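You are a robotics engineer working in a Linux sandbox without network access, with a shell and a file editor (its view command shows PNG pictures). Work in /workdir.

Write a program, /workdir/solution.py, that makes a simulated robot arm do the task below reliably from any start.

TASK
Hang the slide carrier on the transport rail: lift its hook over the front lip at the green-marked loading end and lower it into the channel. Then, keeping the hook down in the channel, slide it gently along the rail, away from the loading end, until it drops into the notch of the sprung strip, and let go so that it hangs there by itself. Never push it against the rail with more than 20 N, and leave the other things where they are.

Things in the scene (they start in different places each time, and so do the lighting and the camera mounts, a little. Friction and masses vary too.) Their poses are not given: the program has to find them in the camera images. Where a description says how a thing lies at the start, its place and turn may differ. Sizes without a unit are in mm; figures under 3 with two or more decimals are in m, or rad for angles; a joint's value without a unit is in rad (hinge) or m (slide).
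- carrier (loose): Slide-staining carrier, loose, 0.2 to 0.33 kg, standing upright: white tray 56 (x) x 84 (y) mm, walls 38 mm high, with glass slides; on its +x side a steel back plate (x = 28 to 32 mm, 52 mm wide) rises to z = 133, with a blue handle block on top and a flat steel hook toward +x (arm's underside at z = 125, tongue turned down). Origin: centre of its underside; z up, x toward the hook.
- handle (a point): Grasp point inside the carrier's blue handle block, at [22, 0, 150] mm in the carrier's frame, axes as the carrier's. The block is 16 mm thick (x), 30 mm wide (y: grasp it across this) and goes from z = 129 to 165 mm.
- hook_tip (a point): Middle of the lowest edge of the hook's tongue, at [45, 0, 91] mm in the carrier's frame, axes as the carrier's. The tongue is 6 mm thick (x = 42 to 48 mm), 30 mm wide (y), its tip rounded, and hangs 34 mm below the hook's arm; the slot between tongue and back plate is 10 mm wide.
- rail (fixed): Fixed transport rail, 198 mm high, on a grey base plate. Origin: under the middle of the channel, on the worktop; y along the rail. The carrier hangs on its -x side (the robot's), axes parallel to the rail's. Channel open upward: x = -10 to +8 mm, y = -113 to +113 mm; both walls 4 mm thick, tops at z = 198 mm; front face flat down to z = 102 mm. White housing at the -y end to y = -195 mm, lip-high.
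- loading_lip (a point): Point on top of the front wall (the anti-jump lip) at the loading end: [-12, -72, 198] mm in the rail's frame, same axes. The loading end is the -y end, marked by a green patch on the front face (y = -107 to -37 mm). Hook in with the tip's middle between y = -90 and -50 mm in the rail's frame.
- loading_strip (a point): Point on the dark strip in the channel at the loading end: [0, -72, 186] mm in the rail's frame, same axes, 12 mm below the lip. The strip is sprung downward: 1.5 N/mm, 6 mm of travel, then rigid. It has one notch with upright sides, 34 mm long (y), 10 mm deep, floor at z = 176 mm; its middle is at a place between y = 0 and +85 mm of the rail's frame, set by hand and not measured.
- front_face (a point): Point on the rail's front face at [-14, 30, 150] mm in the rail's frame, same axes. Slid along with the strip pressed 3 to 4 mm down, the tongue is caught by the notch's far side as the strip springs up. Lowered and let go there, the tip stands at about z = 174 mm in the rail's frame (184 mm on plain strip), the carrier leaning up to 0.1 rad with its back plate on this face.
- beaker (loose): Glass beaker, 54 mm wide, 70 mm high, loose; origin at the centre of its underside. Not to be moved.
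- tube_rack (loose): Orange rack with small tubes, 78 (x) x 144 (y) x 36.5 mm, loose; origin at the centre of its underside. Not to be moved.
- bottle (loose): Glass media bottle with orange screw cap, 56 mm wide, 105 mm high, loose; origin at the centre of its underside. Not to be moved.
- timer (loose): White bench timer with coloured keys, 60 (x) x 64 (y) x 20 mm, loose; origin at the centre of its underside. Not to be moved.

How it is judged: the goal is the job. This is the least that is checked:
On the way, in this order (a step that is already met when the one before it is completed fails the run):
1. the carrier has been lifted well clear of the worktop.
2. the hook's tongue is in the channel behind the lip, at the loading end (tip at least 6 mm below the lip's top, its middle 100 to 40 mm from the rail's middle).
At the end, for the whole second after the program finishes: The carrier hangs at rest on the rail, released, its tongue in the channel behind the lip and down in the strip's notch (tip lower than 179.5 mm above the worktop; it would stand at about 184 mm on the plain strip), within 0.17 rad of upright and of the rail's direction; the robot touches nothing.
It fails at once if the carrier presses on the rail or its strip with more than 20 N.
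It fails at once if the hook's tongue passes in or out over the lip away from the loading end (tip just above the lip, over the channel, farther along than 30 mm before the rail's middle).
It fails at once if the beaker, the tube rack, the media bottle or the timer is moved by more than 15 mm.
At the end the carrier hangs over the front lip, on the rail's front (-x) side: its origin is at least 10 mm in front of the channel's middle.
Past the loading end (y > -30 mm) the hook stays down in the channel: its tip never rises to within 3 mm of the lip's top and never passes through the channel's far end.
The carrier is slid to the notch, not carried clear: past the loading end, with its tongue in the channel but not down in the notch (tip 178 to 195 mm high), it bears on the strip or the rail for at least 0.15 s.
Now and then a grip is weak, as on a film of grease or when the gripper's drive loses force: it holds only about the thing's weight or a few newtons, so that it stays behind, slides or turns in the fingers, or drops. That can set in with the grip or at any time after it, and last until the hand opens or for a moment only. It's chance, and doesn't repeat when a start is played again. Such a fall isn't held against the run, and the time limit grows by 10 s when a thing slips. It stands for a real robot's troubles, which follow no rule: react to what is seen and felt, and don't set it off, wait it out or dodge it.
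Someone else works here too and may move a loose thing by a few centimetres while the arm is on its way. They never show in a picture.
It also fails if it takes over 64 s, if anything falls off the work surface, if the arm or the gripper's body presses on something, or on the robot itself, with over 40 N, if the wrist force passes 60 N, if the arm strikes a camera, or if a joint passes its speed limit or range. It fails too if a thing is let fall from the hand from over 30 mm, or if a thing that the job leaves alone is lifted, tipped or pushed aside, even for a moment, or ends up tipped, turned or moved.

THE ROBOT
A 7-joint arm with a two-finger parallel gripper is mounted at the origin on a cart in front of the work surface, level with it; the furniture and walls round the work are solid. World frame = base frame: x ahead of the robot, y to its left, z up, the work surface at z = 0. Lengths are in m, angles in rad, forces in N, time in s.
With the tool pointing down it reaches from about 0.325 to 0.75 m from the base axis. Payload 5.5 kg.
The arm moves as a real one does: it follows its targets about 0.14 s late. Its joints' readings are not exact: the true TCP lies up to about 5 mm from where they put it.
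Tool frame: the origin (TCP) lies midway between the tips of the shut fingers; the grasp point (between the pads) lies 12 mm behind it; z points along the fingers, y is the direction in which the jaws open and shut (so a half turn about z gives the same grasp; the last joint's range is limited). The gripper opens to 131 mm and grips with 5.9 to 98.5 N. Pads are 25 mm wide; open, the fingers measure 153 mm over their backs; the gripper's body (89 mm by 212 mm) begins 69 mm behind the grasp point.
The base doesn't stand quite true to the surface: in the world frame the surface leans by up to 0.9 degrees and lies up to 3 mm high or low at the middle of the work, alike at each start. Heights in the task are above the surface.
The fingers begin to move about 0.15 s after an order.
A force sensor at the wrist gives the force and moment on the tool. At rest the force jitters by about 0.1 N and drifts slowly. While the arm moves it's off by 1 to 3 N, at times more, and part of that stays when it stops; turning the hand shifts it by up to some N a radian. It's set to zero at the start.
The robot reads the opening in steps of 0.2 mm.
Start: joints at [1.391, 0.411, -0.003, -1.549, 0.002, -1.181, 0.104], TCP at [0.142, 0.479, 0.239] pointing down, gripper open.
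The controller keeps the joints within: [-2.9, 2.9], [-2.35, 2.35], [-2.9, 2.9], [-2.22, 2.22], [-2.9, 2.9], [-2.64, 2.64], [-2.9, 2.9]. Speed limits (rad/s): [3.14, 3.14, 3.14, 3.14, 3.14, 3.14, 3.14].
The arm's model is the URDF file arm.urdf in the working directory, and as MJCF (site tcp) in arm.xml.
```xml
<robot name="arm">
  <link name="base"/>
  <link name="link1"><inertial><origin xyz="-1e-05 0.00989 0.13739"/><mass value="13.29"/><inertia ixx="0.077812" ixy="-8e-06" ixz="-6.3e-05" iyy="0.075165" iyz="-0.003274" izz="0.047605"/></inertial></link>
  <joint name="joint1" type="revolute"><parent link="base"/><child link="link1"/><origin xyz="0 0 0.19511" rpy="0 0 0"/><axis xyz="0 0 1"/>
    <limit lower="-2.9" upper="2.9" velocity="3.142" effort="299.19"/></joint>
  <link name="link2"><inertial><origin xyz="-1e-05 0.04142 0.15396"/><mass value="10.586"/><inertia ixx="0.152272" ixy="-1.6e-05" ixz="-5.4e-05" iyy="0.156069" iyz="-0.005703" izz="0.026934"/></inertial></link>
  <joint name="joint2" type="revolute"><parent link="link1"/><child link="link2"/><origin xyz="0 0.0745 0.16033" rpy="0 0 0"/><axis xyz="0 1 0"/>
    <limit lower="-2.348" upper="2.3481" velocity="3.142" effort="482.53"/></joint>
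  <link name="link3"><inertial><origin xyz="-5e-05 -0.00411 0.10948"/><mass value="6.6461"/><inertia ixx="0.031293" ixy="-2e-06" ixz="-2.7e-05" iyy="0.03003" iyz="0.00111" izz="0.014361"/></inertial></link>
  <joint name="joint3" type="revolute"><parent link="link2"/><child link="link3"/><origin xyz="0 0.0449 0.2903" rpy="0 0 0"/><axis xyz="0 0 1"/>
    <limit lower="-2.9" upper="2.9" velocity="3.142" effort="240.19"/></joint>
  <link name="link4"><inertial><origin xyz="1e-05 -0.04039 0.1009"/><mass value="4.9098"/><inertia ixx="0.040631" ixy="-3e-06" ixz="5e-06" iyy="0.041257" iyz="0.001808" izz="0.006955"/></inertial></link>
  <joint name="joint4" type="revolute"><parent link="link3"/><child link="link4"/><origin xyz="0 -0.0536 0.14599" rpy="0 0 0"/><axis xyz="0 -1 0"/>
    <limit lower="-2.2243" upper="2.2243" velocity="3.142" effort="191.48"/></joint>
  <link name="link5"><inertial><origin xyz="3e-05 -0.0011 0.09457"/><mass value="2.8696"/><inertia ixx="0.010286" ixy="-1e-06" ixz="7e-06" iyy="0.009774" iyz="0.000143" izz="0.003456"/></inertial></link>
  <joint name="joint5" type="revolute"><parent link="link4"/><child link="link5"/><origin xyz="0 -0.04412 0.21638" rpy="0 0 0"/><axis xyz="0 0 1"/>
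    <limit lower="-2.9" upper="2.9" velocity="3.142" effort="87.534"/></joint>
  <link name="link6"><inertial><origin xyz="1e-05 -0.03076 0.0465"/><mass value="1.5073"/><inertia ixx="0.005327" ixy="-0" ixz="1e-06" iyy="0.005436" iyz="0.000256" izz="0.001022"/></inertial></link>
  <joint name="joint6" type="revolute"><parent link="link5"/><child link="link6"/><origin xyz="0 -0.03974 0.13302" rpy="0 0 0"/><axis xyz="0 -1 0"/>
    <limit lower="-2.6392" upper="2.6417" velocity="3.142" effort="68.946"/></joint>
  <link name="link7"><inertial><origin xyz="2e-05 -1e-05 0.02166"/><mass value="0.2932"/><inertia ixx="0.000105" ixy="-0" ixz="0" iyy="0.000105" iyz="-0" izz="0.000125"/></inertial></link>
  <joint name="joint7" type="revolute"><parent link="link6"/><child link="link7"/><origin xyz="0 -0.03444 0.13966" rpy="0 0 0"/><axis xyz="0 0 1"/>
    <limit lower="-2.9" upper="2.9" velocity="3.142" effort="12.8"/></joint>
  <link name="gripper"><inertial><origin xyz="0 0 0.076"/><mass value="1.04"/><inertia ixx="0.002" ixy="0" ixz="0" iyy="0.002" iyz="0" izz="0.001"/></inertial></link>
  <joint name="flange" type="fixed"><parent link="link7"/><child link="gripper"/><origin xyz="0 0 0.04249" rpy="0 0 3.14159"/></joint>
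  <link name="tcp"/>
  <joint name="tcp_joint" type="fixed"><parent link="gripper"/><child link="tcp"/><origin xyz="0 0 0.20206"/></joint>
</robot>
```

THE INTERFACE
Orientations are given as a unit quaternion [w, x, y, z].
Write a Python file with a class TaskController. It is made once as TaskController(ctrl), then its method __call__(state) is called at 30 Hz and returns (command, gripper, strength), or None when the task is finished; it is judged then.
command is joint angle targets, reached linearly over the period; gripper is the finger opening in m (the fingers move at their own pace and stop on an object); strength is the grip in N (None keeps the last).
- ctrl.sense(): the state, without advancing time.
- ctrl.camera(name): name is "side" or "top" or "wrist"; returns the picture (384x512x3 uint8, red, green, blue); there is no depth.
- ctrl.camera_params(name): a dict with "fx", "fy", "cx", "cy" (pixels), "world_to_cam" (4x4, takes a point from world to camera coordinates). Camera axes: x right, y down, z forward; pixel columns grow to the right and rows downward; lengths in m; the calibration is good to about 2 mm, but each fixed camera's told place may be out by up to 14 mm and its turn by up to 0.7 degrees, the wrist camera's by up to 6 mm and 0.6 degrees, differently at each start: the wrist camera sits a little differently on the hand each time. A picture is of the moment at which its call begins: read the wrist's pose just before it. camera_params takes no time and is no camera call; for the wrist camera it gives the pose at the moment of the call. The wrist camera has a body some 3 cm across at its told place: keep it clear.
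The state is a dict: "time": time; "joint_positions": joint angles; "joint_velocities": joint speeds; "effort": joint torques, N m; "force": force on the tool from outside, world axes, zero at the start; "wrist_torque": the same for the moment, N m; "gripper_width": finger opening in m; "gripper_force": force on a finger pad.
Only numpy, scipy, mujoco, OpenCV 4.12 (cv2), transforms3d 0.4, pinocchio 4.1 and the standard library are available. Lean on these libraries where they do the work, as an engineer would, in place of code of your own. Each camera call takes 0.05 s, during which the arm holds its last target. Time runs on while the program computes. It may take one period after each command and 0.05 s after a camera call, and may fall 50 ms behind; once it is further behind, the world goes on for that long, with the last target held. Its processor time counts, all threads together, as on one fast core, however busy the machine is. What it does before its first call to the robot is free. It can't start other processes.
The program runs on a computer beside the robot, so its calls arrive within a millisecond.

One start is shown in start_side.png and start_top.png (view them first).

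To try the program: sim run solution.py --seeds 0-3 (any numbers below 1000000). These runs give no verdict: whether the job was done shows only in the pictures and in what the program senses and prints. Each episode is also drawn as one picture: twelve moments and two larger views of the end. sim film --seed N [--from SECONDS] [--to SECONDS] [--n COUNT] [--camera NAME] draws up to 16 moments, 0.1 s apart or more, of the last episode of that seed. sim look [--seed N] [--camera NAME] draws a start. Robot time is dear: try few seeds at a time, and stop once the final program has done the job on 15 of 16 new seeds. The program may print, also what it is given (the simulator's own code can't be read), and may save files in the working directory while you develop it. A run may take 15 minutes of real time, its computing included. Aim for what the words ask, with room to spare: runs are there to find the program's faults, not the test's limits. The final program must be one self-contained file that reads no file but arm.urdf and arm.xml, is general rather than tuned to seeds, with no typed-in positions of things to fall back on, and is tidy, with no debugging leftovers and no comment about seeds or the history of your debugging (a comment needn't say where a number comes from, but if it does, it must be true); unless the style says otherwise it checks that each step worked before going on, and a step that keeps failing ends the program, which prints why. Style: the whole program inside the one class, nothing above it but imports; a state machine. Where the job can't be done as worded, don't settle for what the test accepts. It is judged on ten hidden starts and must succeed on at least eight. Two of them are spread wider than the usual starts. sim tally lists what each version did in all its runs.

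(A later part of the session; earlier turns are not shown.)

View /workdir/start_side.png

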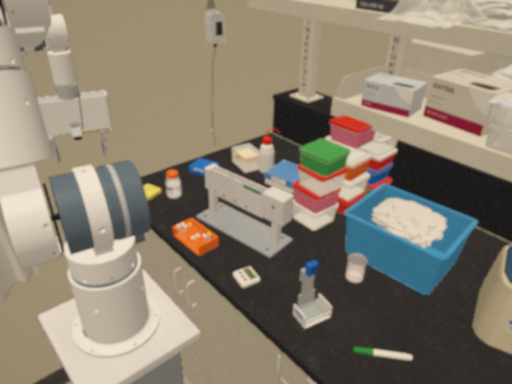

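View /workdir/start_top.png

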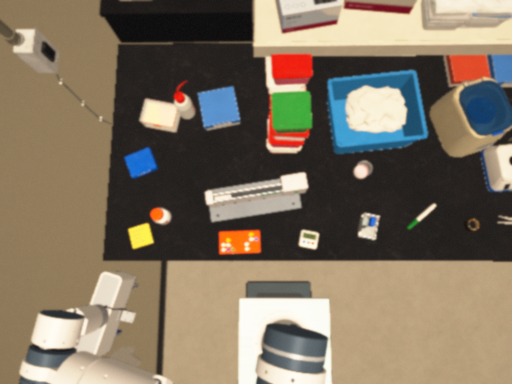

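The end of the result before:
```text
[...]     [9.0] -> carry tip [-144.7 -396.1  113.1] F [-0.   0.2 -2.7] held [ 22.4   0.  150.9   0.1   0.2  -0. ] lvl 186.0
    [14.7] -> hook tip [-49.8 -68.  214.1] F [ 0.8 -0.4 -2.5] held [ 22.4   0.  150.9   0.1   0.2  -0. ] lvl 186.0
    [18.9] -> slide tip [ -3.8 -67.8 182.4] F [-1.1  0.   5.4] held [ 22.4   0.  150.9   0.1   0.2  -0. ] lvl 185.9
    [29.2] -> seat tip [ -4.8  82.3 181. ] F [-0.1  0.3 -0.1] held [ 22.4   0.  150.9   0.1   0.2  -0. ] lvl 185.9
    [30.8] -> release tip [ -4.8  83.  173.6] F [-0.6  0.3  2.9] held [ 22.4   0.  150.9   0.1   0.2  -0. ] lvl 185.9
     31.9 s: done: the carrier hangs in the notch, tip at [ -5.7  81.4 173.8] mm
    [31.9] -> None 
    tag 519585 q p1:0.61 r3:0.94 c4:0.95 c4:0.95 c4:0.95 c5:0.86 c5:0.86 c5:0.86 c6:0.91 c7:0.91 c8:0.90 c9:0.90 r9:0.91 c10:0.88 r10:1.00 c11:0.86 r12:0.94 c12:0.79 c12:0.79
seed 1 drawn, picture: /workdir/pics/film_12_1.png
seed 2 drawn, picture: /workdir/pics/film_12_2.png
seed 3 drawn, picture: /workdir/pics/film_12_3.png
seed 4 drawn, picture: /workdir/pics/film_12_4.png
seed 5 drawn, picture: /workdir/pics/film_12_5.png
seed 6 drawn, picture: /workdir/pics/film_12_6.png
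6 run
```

```bash
cd /workdir; dev/py "
o=[]
for tag,idx in ((501878,(8,9,10,11)),(524324,(8,9,10,11))):
  L,V,F=load(tag);L_rail[0]=L[-1][5]
  o.append(np.hstack([overlay(V,F,i,3)[140*3:300*3,210*3:380*3] for i in idx]))
cv2.imwrite('m.png',np.vstack(o)[...,::-1])
o=[]
for tag in (532970,519585,539538,501878):
  L,V,F=load(tag);v=mk(V,1);v['hidden'][:288]=0;half=65.56
  pads=s.make_shape([(-11.5, 11.5, y, y + 3, -48, 0, 0) for y in (half, -half - 3)])
  b=cv2.resize(V[1][0],None,fx=4,fy=4,interpolation=cv2.INTER_CUBIC);T=F[0][2];print(sh(np.linalg.inv(v['hand'])@T))
  X,px,n,bl=s.outline(pads,v,T)
  for p,k in zip(px,bl): cv2.circle(b,tuple(np.int32((p+.5)*4)),2,(255,255,0) if k else (255,0,0),-1)
  o.append(b[800:1220,400:])
cv2.imwrite('m0.png',np.vstack(o)[...,::-1])
trace(501878,7.5,15.5,4)
"
```

View /workdir/m.png

View /workdir/m0.png

```text
[ 4.22  0.36  2.45 -0.06  0.09  0.11]
[-0.15  0.66 -4.11  0.01 -0.06 -0.12]
[ 1.54 -0.81  3.84  0.05  0.03 -0.06]
[-2.13 -5.2  -0.5   0.12 -0.04 -0.03]
7.52 carry [-0.39 -0.02 -2.99] [ -99.52 -374.16  112.93] w 29.6 g 70.0 [-0.02  0.    0.  ]
7.70 carry [-0.03 -0.27 -3.29] [ -99.13 -374.01  113.25] w 29.6 g 70.0 [-0.03 -0.03 -0.  ]
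7.83 carry [-0.57  0.51 -3.9 ] [ -99.37 -373.65  117.54] w 29.6 g 70.0 [ 0.01  0.   -0.  ]
7.97 carry [ 0.5   0.21 -3.88] [ -98.23 -374.78  135.17] w 29.6 g 70.0 [-0.02 -0.03  0.  ]
8.10 carry [-0.55  0.28 -2.83] [ -97.22 -375.86  163.66] w 29.6 g 70.0 [-0.01 -0.02  0.  ]
8.23 carry [-0.18  0.41 -2.52] [ -97.15 -376.06  192.96] w 29.6 g 70.0 [-0.01 -0.02 -0.  ]
8.37 carry [-0.39  0.09 -1.12] [ -97.75 -375.54  211.27] w 29.6 g 70.0 [-0.01 -0.    0.  ]
8.50 carry [ 0.15 -0.07 -2.92] [ -98.86 -374.3   214.56] w 29.6 g 70.0 [-0.   -0.02 -0.02]
8.63 carry [-1.05 -0.74 -3.31] [ -98.14 -373.15  215.02] w 29.6 g 70.0 [-0.15  0.08  0.  ]
8.77 carry [-0.6  -1.39 -3.15] [ -91.89 -360.47  216.15] w 29.6 g 70.0 [-0.16  0.07  0.  ]
8.90 carry [-1.21 -1.95 -4.08] [ -78.57 -334.55  217.16] w 29.6 g 70.0 [-0.21 -0.02  0.  ]
9.03 carry [-0.17 -1.6  -3.49] [ -61.68 -294.43  218.56] w 29.6 g 70.0 [-0.13 -0.08  0.  ]
9.17 carry [ 0.44 -0.23 -3.07] [ -46.72 -244.21  219.79] w 29.6 g 70.0 [-0.01 -0.13  0.  ]
9.30 carry [ 1.24  0.75 -2.79] [ -38.46 -191.36  220.38] w 29.6 g 70.0 [ 0.06 -0.08 -0.01]
9.43 carry [ 0.16  1.33 -2.41] [ -37.14 -142.94  220.02] w 29.6 g 70.0 [ 0.13 -0.06  0.  ]
9.57 carry [ 0.09  1.75 -2.38] [ -40.58 -105.29  219.1 ] w 29.6 g 70.0 [ 0.16 -0.   -0.01]
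9.70 carry [-0.11  0.98 -2.55] [-44.99 -81.29 218.14] w 29.6 g 70.0 [ 0.15  0.04 -0.  ]
9.83 carry [-0.19  0.88 -2.59] [-47.61 -70.44 217.41] w 29.6 g 70.0 [ 0.12  0.02 -0.01]
9.97 carry [-0.47  0.13 -3.59] [-49.3  -69.17 215.7 ] w 29.6 g 70.0 [-0.01 -0.01 -0.01]
10.10 carry [-0.18 -0.05 -2.67] [-49.63 -69.28 215.33] w 29.9 g 26.1 [-0.02 -0.   -0.01]
10.28 hook [ 0.12 -0.19 -0.22] [-49.52 -68.64 211.08] w 29.6 g 70.0 [-0.05 -0.01  0.01]
10.42 hook [ 0.13  0.14 -0.26] [-49.5  -68.47 211.03] w 29.6 g 70.0 [-0.01 -0.03 -0.01]
10.55 hook [-0.93 -0.02 -0.78] [-48.2  -68.16 210.29] w 29.6 g 70.0 [-0.01  0.11 -0.01]
10.68 hook [-0.63 -0.24  0.05] [-41.85 -68.21 209.89] w 29.6 g 70.0 [-0.03 -0.    0.  ]
10.82 hook [-0.53  0.69 -0.22] [-33.91 -68.08 208.89] w 29.6 g 70.0 [-0.01 -0.03 -0.01]
10.95 hook [0.25 0.46 0.25] [-24.74 -67.98 208.  ] w 29.6 g 70.0 [-0.01 -0.05 -0.  ]
11.08 hook [-0.5   0.19  0.43] [-16.09 -67.93 207.26] w 29.6 g 70.0 [-0.   -0.09 -0.01]
11.22 hook [ 0.29  0.59 -0.09] [ -9.51 -67.92 206.78] w 29.6 g 70.0 [ 0.04 -0.11 -0.01]
11.35 hook [ 0.39  0.27 -0.26] [ -5.95 -68.75 206.8 ] w 29.6 g 70.0 [-0.02 -0.1   0.  ]
11.48 hook [ 0.1   0.21 -0.27] [ -4.51 -68.21 206.92] w 29.6 g 70.0 [ 0.01 -0.1  -0.01]
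11.62 hook [-0.14  0.1  -0.27] [ -4.24 -68.15 207.12] w 29.6 g 70.0 [-0.02 -0.07  0.  ]
11.80 hook [-0.1   0.04 -0.31] [ -2.66 -67.31 204.38] w 29.6 g 70.0 [-0.01 -0.07  0.  ]
11.93 hook [-0.18  0.06  0.03] [ -3.12 -67.52 204.44] w 29.6 g 70.0 [ 0.   -0.06 -0.  ]
12.07 hook [ 0.37  0.02 -0.37] [ -3.5  -67.88 203.01] w 29.6 g 70.0 [-0.   -0.14  0.  ]
12.20 hook [-0.01  0.26 -0.32] [ -4.03 -67.83 202.39] w 29.6 g 70.0 [-0.01 -0.1  -0.  ]
12.33 hook [ 0.02 -0.21 -0.11] [ -4.04 -67.85 202.57] w 29.6 g 70.0 [ 0.01 -0.12  0.  ]
12.47 hook [-0.04 -0.04  0.06] [ -4.05 -67.86 202.61] w 29.6 g 70.0 [ 0.  -0.1  0. ]
12.60 hook [-0.37  0.12  0.23] [ -3.31 -68.02 202.61] w 29.6 g 70.0 [-0.   -0.06 -0.01]
12.73 hook [-0.26 -0.22  0.36] [ -2.64 -68.1  200.83] w 29.6 g 70.0 [-0.01 -0.11 -0.01]
12.87 hook [ 0.16 -0.09 -0.12] [ -3.51 -67.94 198.44] w 29.6 g 70.0 [ 0.01 -0.12  0.01]
13.00 hook [ 0.   -0.38  0.2 ] [ -3.68 -67.93 196.7 ] w 29.6 g 70.0 [-0.   -0.12  0.  ]
13.13 hook [ 0.08 -0.03  0.34] [ -3.82 -67.92 194.96] w 29.6 g 70.0 [-0.01 -0.11 -0.01]
13.27 hook [0.29 0.16 0.05] [ -3.87 -67.9  193.33] w 29.6 g 70.0 [-0.   -0.12  0.  ]
13.40 hook [ 0.03 -0.17  0.12] [ -3.88 -67.89 191.75] w 29.6 g 70.0 [-0.01 -0.12 -0.01]
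13.53 hook [0.02 0.03 0.11] [ -3.9  -67.89 190.16] w 29.6 g 70.0 [ 0.   -0.12 -0.  ]
13.67 hook [ 0.3  -0.11  0.07] [ -3.91 -67.89 188.58] w 29.6 g 70.0 [-0.01 -0.11  0.  ]
13.80 hook [ 0.1  -0.29 -0.04] [ -3.91 -67.9  186.99] w 29.6 g 70.0 [-0.   -0.12  0.01]
13.93 hook [0.03 0.14 0.19] [ -3.82 -67.63 185.39] w 29.6 g 70.0 [ 0.02 -0.11  0.01]
14.07 hook [-0.39 -0.06  2.16] [ -3.77 -67.71 183.96] w 29.6 g 70.0 [ 0.01 -0.05 -0.01]
14.20 hook [-0.47  0.2   3.86] [ -3.76 -67.75 182.68] w 29.6 g 70.0 [0.02 0.04 0.01]
14.33 hook [-0.91  0.12  4.85] [ -3.77 -67.78 181.81] w 29.6 g 70.0 [0.05 0.09 0.  ]
14.47 release [-1.02  0.51  5.33] [0. 0. 0.] w 29.6 g 70.0 [0.06 0.12 0.01]
14.65 release [-0.99  0.2   5.8 ] [0. 0. 0.] w 29.6 g 70.0 [ 0.05  0.1  -0.  ]
14.78 release [-0.03 -0.12  2.85] [0. 0. 0.] w 47.7 g 0.0 [ 0.   -0.06 -0.  ]
14.92 release [0.01 0.08 2.8 ] [0. 0. 0.] w 78.3 g 0.0 [-0.   -0.07 -0.01]
15.05 release [0.02 0.17 1.71] [0. 0. 0.] w 109.4 g 0.0 [ 0.   -0.09  0.01]
15.18 release [-0.15 -0.33  1.19] [0. 0. 0.] w 129.3 g 0.0 [-0.02 -0.08  0.01]
15.32 release [0.16 0.25 3.45] [0. 0. 0.] w 130.8 g 0.0 [-0.03 -0.07  0.  ]
15.45 release [-0.16 -0.21  3.27] [0. 0. 0.] w 131.0 g 0.0 [-0.01 -0.06 -0.  ]
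```

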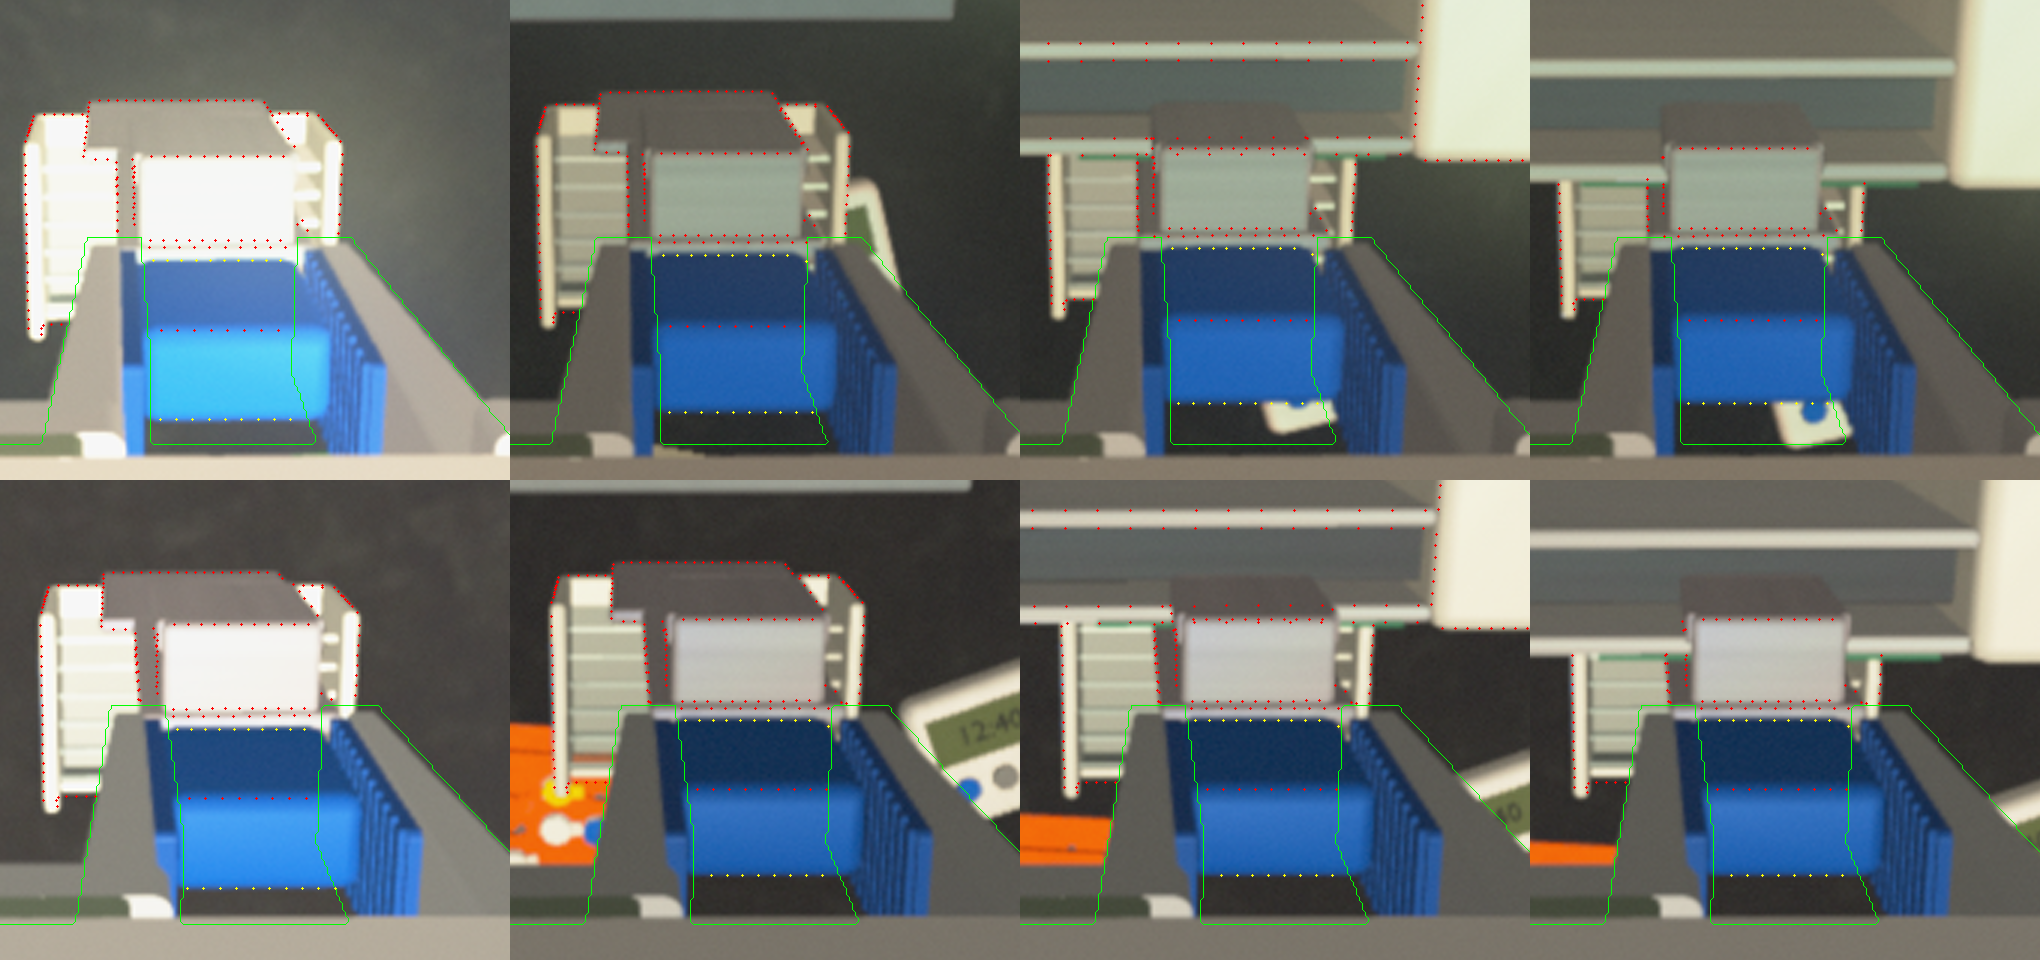

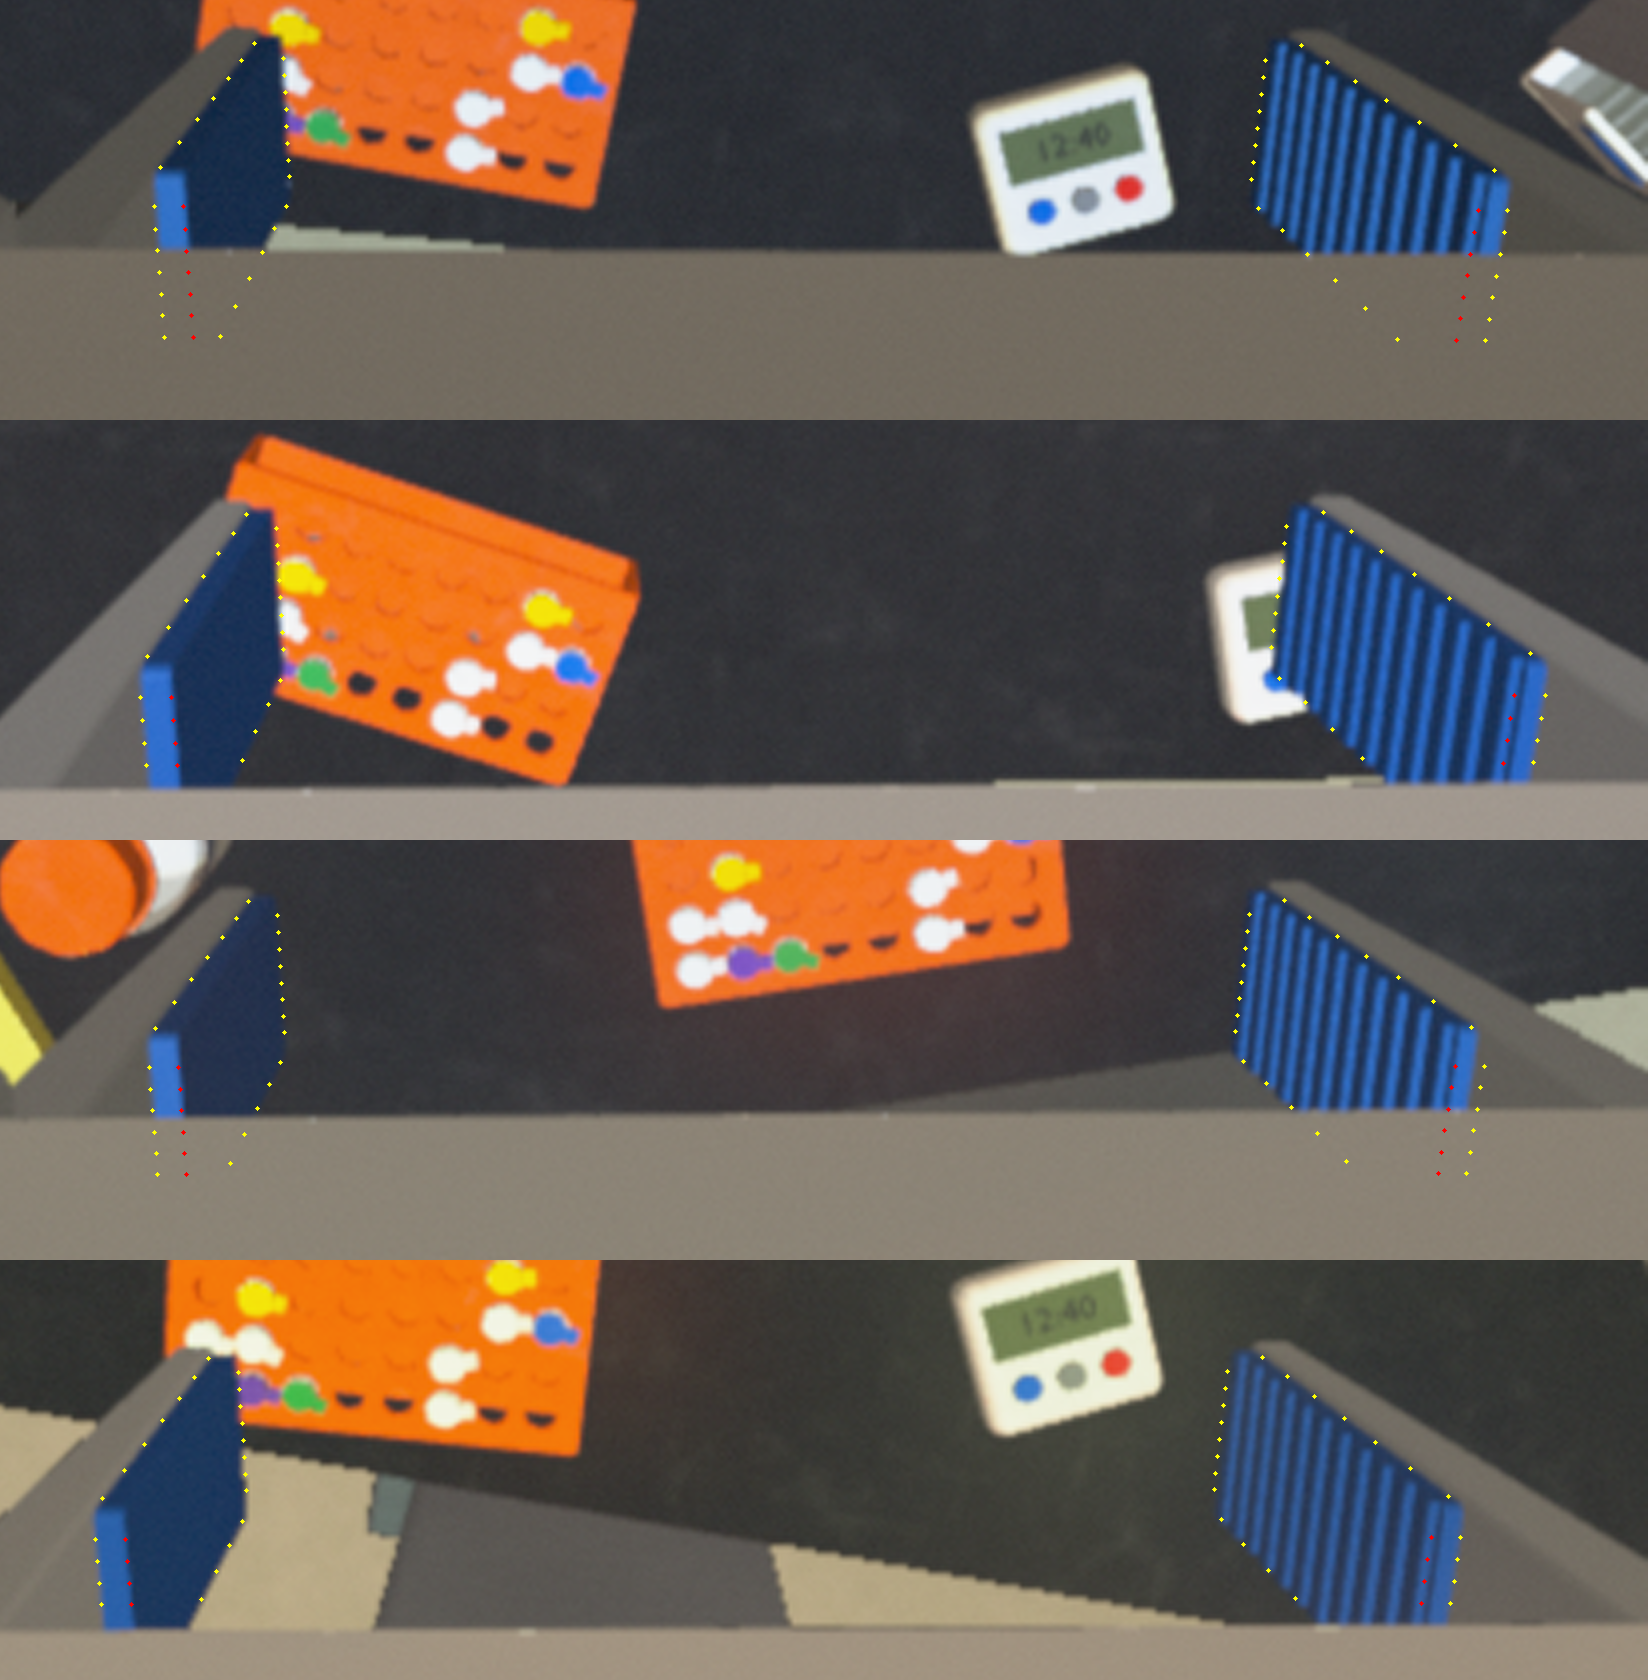

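```bash
cd /workdir; dev/py "
for tag in (501878,524324,532367,539538,519585):
  L,V,F=load(tag);print(tag)
  for j,(st,q,n,f,tip,_) in enumerate(L):
    if n in('lift','carry','hook','slide','seat') and tip.any() and min(x[0]['gripper_force'] for x in L[j-2:j+2])<60: print(f\"{st['time']:.2f} {n}\",f,f\"w {st['gripper_width']*1000:.1f} g {st['gripper_force']:.1f}\",st['wrist_torque'])
trace(532367,16.8,27,3)
"
```

```text
501878
10.03 carry [-0.35 -0.09 -2.92] w 29.6 g 70.0 [-0.03 -0.01 -0.  ]
10.07 carry [-0.11 -0.   -2.94] w 29.8 g 31.8 [-0.04 -0.03 -0.01]
10.10 carry [-0.18 -0.05 -2.67] w 29.9 g 26.1 [-0.02 -0.   -0.01]
10.13 hook [-0.08 -0.06  0.33] w 29.9 g 24.9 [-0.05 -0.01  0.01]
10.22 hook [ 0.25  0.05 -0.3 ] w 29.6 g 70.0 [-0.02  0.01 -0.  ]
10.25 hook [ 0.07  0.11 -0.25] w 29.6 g 70.0 [ 0.   -0.02 -0.  ]
524324
8.29 carry [-0.29  0.01 -3.54] w 29.6 g 70.0 [-0.01  0.01 -0.01]
8.32 carry [ 0.   -0.33 -3.84] w 29.8 g 41.5 [-0.02  0.02  0.  ]
8.36 carry [-0.   -0.22 -3.75] w 29.9 g 27.5 [-0.02  0.01 -0.  ]
8.39 carry [-0.64 -0.72 -3.04] w 29.9 g 24.9 [-0.02  0.02 -0.  ]
8.43 carry [ 1.1  -1.39 -4.91] w 29.6 g 70.1 [ 0.12 -0.03 -0.  ]
8.46 carry [-0.23 -0.08 -4.09] w 29.6 g 70.0 [-0.02  0.06  0.01]
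532367
539538
519585
16.80 hook [-1.08 -0.35  5.24] [ -3.76 -67.94 181.47] w 29.6 g 70.0 [-0.04  0.12  0.  ]
16.95 slide [-1.01 -0.31  5.58] [ -3.77 -67.95 181.12] w 29.6 g 70.0 [-0.04  0.12  0.  ]
17.05 slide [-1.06 -0.3   5.73] [ -3.77 -67.95 181.04] w 29.6 g 70.0 [-0.04  0.12 -0.01]
17.15 slide [-1.1  -0.11  5.93] [ -3.79 -67.96 180.93] w 29.6 g 70.0 [-0.02  0.12  0.01]
17.25 slide [-0.04 -1.47  6.02] [ -3.85 -67.55 180.75] w 29.6 g 70.0 [-0.4  -0.11 -0.03]
17.35 slide [ 0.15 -1.    6.53] [ -4.27 -65.78 180.41] w 29.6 g 70.0 [-0.4  -0.23 -0.02]
17.45 slide [ 0.27 -1.62  6.67] [ -4.93 -63.6  179.91] w 29.6 g 70.0 [-0.44 -0.22 -0.02]
17.55 slide [-0.37 -1.39  6.94] [ -4.43 -60.45 180.08] w 29.6 g 70.0 [-0.4  -0.04 -0.04]
17.65 slide [ 0.01 -1.67  6.43] [ -3.99 -57.36 180.6 ] w 29.6 g 70.0 [-0.38 -0.15 -0.03]
17.75 slide [-0.28 -1.55  5.42] [ -4.01 -54.54 180.82] w 29.6 g 70.0 [-0.37 -0.14 -0.04]
17.85 slide [-0.16 -1.29  5.88] [ -4.   -51.77 180.99] w 29.6 g 70.0 [-0.37 -0.14 -0.03]
17.95 slide [-0.17 -1.41  5.61] [ -3.98 -49.   181.1 ] w 29.6 g 70.0 [-0.34 -0.13 -0.03]
18.05 slide [ 0.14 -1.44  5.79] [ -3.98 -46.24 181.17] w 29.6 g 70.0 [-0.35 -0.13 -0.02]
18.15 slide [ 0.06 -1.3   5.26] [ -3.97 -43.47 181.23] w 29.6 g 70.0 [-0.34 -0.13 -0.03]
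18.25 slide [ 0.12 -1.07  5.65] [ -3.96 -40.7  181.27] w 29.6 g 70.0 [-0.33 -0.13 -0.01]
18.35 slide [ 0.28 -1.38  5.42] [ -3.96 -37.94 181.3 ] w 29.6 g 70.0 [-0.33 -0.14 -0.03]
18.45 slide [ 0.03 -1.    5.35] [ -3.96 -35.15 181.31] w 29.6 g 70.0 [-0.34 -0.13 -0.02]
18.55 slide [-0.13 -0.94  4.87] [ -3.95 -32.39 181.32] w 29.6 g 70.0 [-0.33 -0.12 -0.03]
18.65 slide [ 0.01 -1.21  5.41] [ -3.95 -29.62 181.32] w 29.6 g 70.0 [-0.35 -0.13 -0.02]
18.75 slide [ 0.1  -1.16  5.32] [ -3.95 -26.85 181.31] w 29.6 g 70.0 [-0.35 -0.11 -0.02]
18.85 slide [ 0.23 -1.11  5.3 ] [ -3.95 -24.09 181.3 ] w 29.6 g 70.0 [-0.34 -0.13 -0.03]
18.95 slide [ 0.04 -0.97  5.23] [ -3.94 -21.31 181.3 ] w 29.6 g 70.0 [-0.34 -0.13 -0.02]
19.05 slide [-0.31 -1.29  5.2 ] [ -3.95 -18.55 181.29] w 29.6 g 70.0 [-0.33 -0.14 -0.01]
19.15 slide [ 0.02 -1.27  5.53] [ -3.94 -15.87 181.27] w 29.6 g 70.0 [-0.34 -0.13 -0.02]
19.25 slide [-0.1  -1.33  5.5 ] [ -3.95 -13.69 181.25] w 29.6 g 70.0 [-0.34 -0.14 -0.03]
19.35 slide [-0.1  -1.35  5.46] [ -3.96 -12.13 181.24] w 29.6 g 70.0 [-0.34 -0.14 -0.02]
19.45 slide [ 0.02 -1.22  5.3 ] [ -3.95 -10.96 181.26] w 29.6 g 70.0 [-0.34 -0.13 -0.03]
19.55 slide [-0.04 -1.26  5.28] [ -3.93  -9.79 181.26] w 29.6 g 70.0 [-0.35 -0.12 -0.03]
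19.65 slide [ 0.05 -1.34  5.26] [ -3.92  -8.59 181.26] w 29.6 g 70.0 [-0.34 -0.13 -0.02]
19.75 slide [-0.18 -1.32  5.43] [ -3.92  -7.38 181.24] w 29.6 g 70.0 [-0.35 -0.13 -0.02]
19.85 slide [-0.17 -1.52  5.36] [ -3.92  -6.18 181.23] w 29.6 g 70.0 [-0.34 -0.12 -0.03]
19.95 slide [ 0.17 -1.22  5.15] [ -3.93  -4.98 181.23] w 29.6 g 70.0 [-0.34 -0.13 -0.03]
20.05 slide [-0.07 -1.36  5.58] [ -3.93  -3.78 181.23] w 29.6 g 70.0 [-0.34 -0.13 -0.03]
20.15 slide [ 0.03 -1.31  5.29] [ -3.93  -2.6  181.22] w 29.6 g 70.0 [-0.35 -0.14 -0.03]
20.25 slide [ 0.09 -1.46  5.44] [ -3.93  -1.39 181.22] w 29.6 g 70.0 [-0.39 -0.13 -0.03]
20.35 slide [ 0.02 -1.36  5.53] [ -4.02   0.44 181.13] w 29.6 g 70.0 [-0.32 -0.15 -0.02]
20.45 slide [-0.06 -1.37  5.64] [ -4.05   1.7  181.11] w 29.6 g 70.0 [-0.36 -0.15 -0.03]
20.55 slide [-0.04 -1.4   5.46] [ -4.06   2.87 181.11] w 29.6 g 70.0 [-0.36 -0.13 -0.03]
20.65 slide [-0.1  -1.16  5.56] [ -4.06   4.05 181.11] w 29.6 g 70.0 [-0.37 -0.14 -0.03]
20.75 slide [-0.09 -1.13  5.65] [ -4.06   5.23 181.1 ] w 29.6 g 70.0 [-0.36 -0.13 -0.02]
20.85 slide [-0.09 -1.43  5.59] [ -4.06   6.43 181.11] w 29.6 g 70.0 [-0.35 -0.15 -0.04]
20.95 slide [ 0.04 -1.45  5.63] [ -4.06   7.61 181.11] w 29.6 g 70.0 [-0.36 -0.14 -0.02]
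21.05 slide [-0.06 -1.24  5.85] [ -4.07   8.83 181.11] w 29.6 g 70.0 [-0.39 -0.13 -0.02]
21.15 slide [-0.23 -1.27  5.53] [ -4.14  10.53 181.06] w 29.6 g 70.0 [-0.34 -0.14 -0.02]
21.25 slide [-0.22 -1.3   5.59] [ -4.15  11.6  181.08] w 29.6 g 70.0 [-0.38 -0.14 -0.02]
21.35 slide [-0.11 -1.21  5.62] [ -4.16  12.83 181.08] w 29.6 g 70.0 [-0.35 -0.13 -0.02]
21.45 slide [-0.19 -1.46  5.61] [ -4.16  13.99 181.09] w 29.6 g 70.0 [-0.36 -0.14 -0.03]
21.55 slide [ 0.03 -1.32  5.53] [ -4.16  15.19 181.1 ] w 29.6 g 70.0 [-0.36 -0.13 -0.02]
21.65 slide [-0.27 -1.45  5.66] [ -4.16  16.37 181.1 ] w 29.6 g 70.0 [-0.36 -0.13 -0.02]
21.75 slide [-0.17 -1.47  5.64] [ -4.16  17.56 181.11] w 29.6 g 70.0 [-0.36 -0.13 -0.03]
21.85 slide [ 0.1  -1.63  5.59] [ -4.16  18.74 181.12] w 29.6 g 70.0 [-0.35 -0.15 -0.03]
21.95 slide [ 0.09 -1.56  5.53] [ -4.16  19.94 181.13] w 29.6 g 70.0 [-0.36 -0.13 -0.02]
22.05 slide [ 0.21 -1.59  5.59] [ -4.17  21.12 181.14] w 29.6 g 70.0 [-0.35 -0.14 -0.03]
22.15 slide [-0.06 -1.36  5.84] [ -4.17  22.31 181.15] w 29.6 g 70.0 [-0.36 -0.13 -0.02]
22.25 slide [-0.07 -1.51  5.53] [ -4.17  23.5  181.16] w 29.6 g 70.0 [-0.35 -0.13 -0.03]
22.35 slide [ 0.01 -1.27  5.44] [ -4.17  24.68 181.17] w 29.6 g 70.0 [-0.36 -0.13 -0.04]
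22.45 slide [-0.14 -1.37  5.45] [ -4.16  25.86 181.18] w 29.6 g 70.0 [-0.36 -0.14 -0.03]
22.55 slide [ 0.06 -1.42  5.26] [ -4.17  27.05 181.18] w 29.6 g 70.0 [-0.36 -0.13 -0.02]
22.65 slide [-0.13 -1.48  5.39] [ -4.17  28.23 181.18] w 29.6 g 70.0 [-0.35 -0.13 -0.02]
22.75 slide [-0.3  -1.28  5.45] [ -4.14  29.34 181.19] w 29.6 g 70.0 [-0.34 -0.08 -0.02]
22.85 slide [-0.13 -1.35  5.15] [ -4.02  30.32 181.22] w 29.6 g 70.0 [-0.36 -0.12 -0.03]
22.95 slide [-0.01 -1.14  5.17] [ -3.99  31.55 181.23] w 29.6 g 70.0 [-0.36 -0.13 -0.03]
23.05 slide [-0.26 -1.28  5.26] [ -4.    32.72 181.22] w 29.6 g 70.0 [-0.36 -0.12 -0.01]
23.15 slide [-0.14 -1.44  5.6 ] [ -4.    33.91 181.22] w 29.6 g 70.0 [-0.37 -0.13 -0.03]
23.25 slide [ 0.04 -1.25  5.3 ] [ -4.   35.1 181.2] w 29.6 g 70.0 [-0.36 -0.14 -0.02]
23.35 slide [-0.   -1.21  5.4 ] [ -4.    36.28 181.2 ] w 29.6 g 70.0 [-0.36 -0.13 -0.03]
23.45 slide [ 0.05 -1.25  5.62] [ -4.07  37.87 181.14] w 29.6 g 70.0 [-0.36 -0.15 -0.02]
23.55 slide [-0.02 -1.43  5.31] [ -4.12  39.15 181.13] w 29.6 g 70.0 [-0.38 -0.14 -0.03]
23.65 slide [ 0.08 -1.17  5.32] [ -4.04  40.1  181.15] w 29.6 g 70.0 [-0.37 -0.11 -0.04]
23.75 slide [ 0.19 -1.12  5.47] [ -3.99  41.3  181.15] w 29.6 g 70.0 [-0.37 -0.13 -0.02]
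23.85 slide [ 0.06 -1.52  5.32] [ -3.99  42.49 181.15] w 29.6 g 70.0 [-0.38 -0.13 -0.02]
23.95 slide [-0.14 -1.35  5.21] [ -4.    43.67 181.14] w 29.6 g 70.0 [-0.37 -0.12 -0.03]
24.05 slide [ 0.02 -1.35  5.01] [ -4.01  44.87 181.13] w 29.6 g 70.0 [-0.37 -0.12 -0.02]
24.15 slide [ 0.07 -1.01  4.7 ] [ -4.02  46.08 181.09] w 29.6 g 70.0 [-0.31 -0.13 -0.02]
24.25 slide [0.3  1.42 1.42] [ -4.07  48.37 180.87] w 29.6 g 70.0 [ 0.3  -0.21  0.01]
24.35 seat [ 0.21 -0.1   0.19] [ -4.53  48.78 180.42] w 29.6 g 70.0 [ 0.07 -0.14  0.01]
24.45 seat [-0.03  0.4  -0.22] [ -4.75  48.76 180.21] w 29.6 g 70.0 [ 0.22 -0.05  0.01]
24.55 seat [-0.01  0.1  -0.  ] [ -4.79  48.8  180.25] w 29.6 g 70.0 [ 0.08 -0.05  0.  ]
24.65 seat [ 0.01 -0.01 -0.1 ] [ -4.75  48.79 180.28] w 29.6 g 70.0 [ 0.09 -0.06  0.01]
24.75 seat [-0.09  0.22 -0.07] [ -4.75  48.78 180.24] w 29.6 g 70.0 [ 0.14 -0.07  0.01]
24.85 seat [-0.17  0.19  0.02] [ -4.74  48.77 180.27] w 29.6 g 70.0 [ 0.13 -0.05  0.01]
24.95 seat [ 0.15  0.11 -0.19] [ -3.95  49.07 180.29] w 29.6 g 70.0 [-0.01 -0.04 -0.01]
25.05 seat [0.24 0.05 0.07] [ -3.15  49.61 180.03] w 29.6 g 70.0 [ 0.02 -0.13  0.01]
25.15 seat [-0.1  -0.08 -0.55] [ -3.99  49.04 178.37] w 29.6 g 70.0 [-0.04 -0.03 -0.  ]
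25.25 seat [-0.02 -0.2  -0.37] [ -4.24  48.98 177.34] w 29.6 g 70.0 [-0.02 -0.04 -0.01]
25.35 seat [-0.24 -0.39 -0.37] [ -4.3   48.87 176.53] w 29.6 g 70.0 [-0.03 -0.05 -0.01]
25.45 seat [-0.19 -0.18 -0.27] [ -4.4   48.86 175.71] w 29.6 g 70.0 [-0.02 -0.05 -0.02]
25.55 seat [-0.28 -0.28  0.22] [ -4.44  48.81 174.93] w 29.6 g 70.0 [-0.03 -0.04 -0.  ]
25.65 seat [-0.32 -0.14  1.08] [ -4.41  48.81 174.3 ] w 29.6 g 70.0 [-0.01 -0.02 -0.01]
25.75 seat [-0.44 -0.33  1.91] [ -4.38  48.82 173.74] w 29.6 g 70.0 [-0.04  0.01 -0.01]
25.85 seat [-0.49 -0.2   2.49] [ -4.39  48.81 173.29] w 29.6 g 70.0 [-0.03  0.03 -0.  ]
25.95 seat [-0.51 -0.14  2.69] [ -4.38  48.81 173.  ] w 29.6 g 70.0 [-0.04  0.05  0.  ]
26.05 release [-0.47 -0.08  3.23] [0. 0. 0.] w 29.6 g 70.0 [-0.03  0.05 -0.  ]
26.15 release [-0.35 -0.27  2.98] [0. 0. 0.] w 30.5 g 0.0 [-0.03  0.01 -0.  ]
26.25 release [-0.09 -0.3   3.14] [0. 0. 0.] w 47.7 g 0.0 [-0.02 -0.01 -0.  ]
26.35 release [ 0.01 -0.3   3.15] [0. 0. 0.] w 70.4 g 0.0 [-0.01 -0.02  0.  ]
26.45 release [-0.07 -0.37  3.09] [0. 0. 0.] w 93.8 g 0.0 [-0.01 -0.02 -0.01]
26.55 release [-0.79 -0.82  0.56] [0. 0. 0.] w 117.3 g 0.0 [-0.05  0.05 -0.01]
26.65 release [ 0.32 -0.1   2.27] [0. 0. 0.] w 129.3 g 0.0 [-0.01 -0.05 -0.01]
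26.75 release [ 0.19 -0.39  4.59] [0. 0. 0.] w 130.8 g 0.0 [-0.01 -0.04 -0.01]
26.85 release [ 0.08 -0.36  4.02] [0. 0. 0.] w 131.0 g 0.0 [-0.01 -0.04  0.  ]
26.95 release [-0.27 -0.4   2.87] [0. 0. 0.] w 131.0 g 0.0 [-0.03 -0.02 -0.  ]
```

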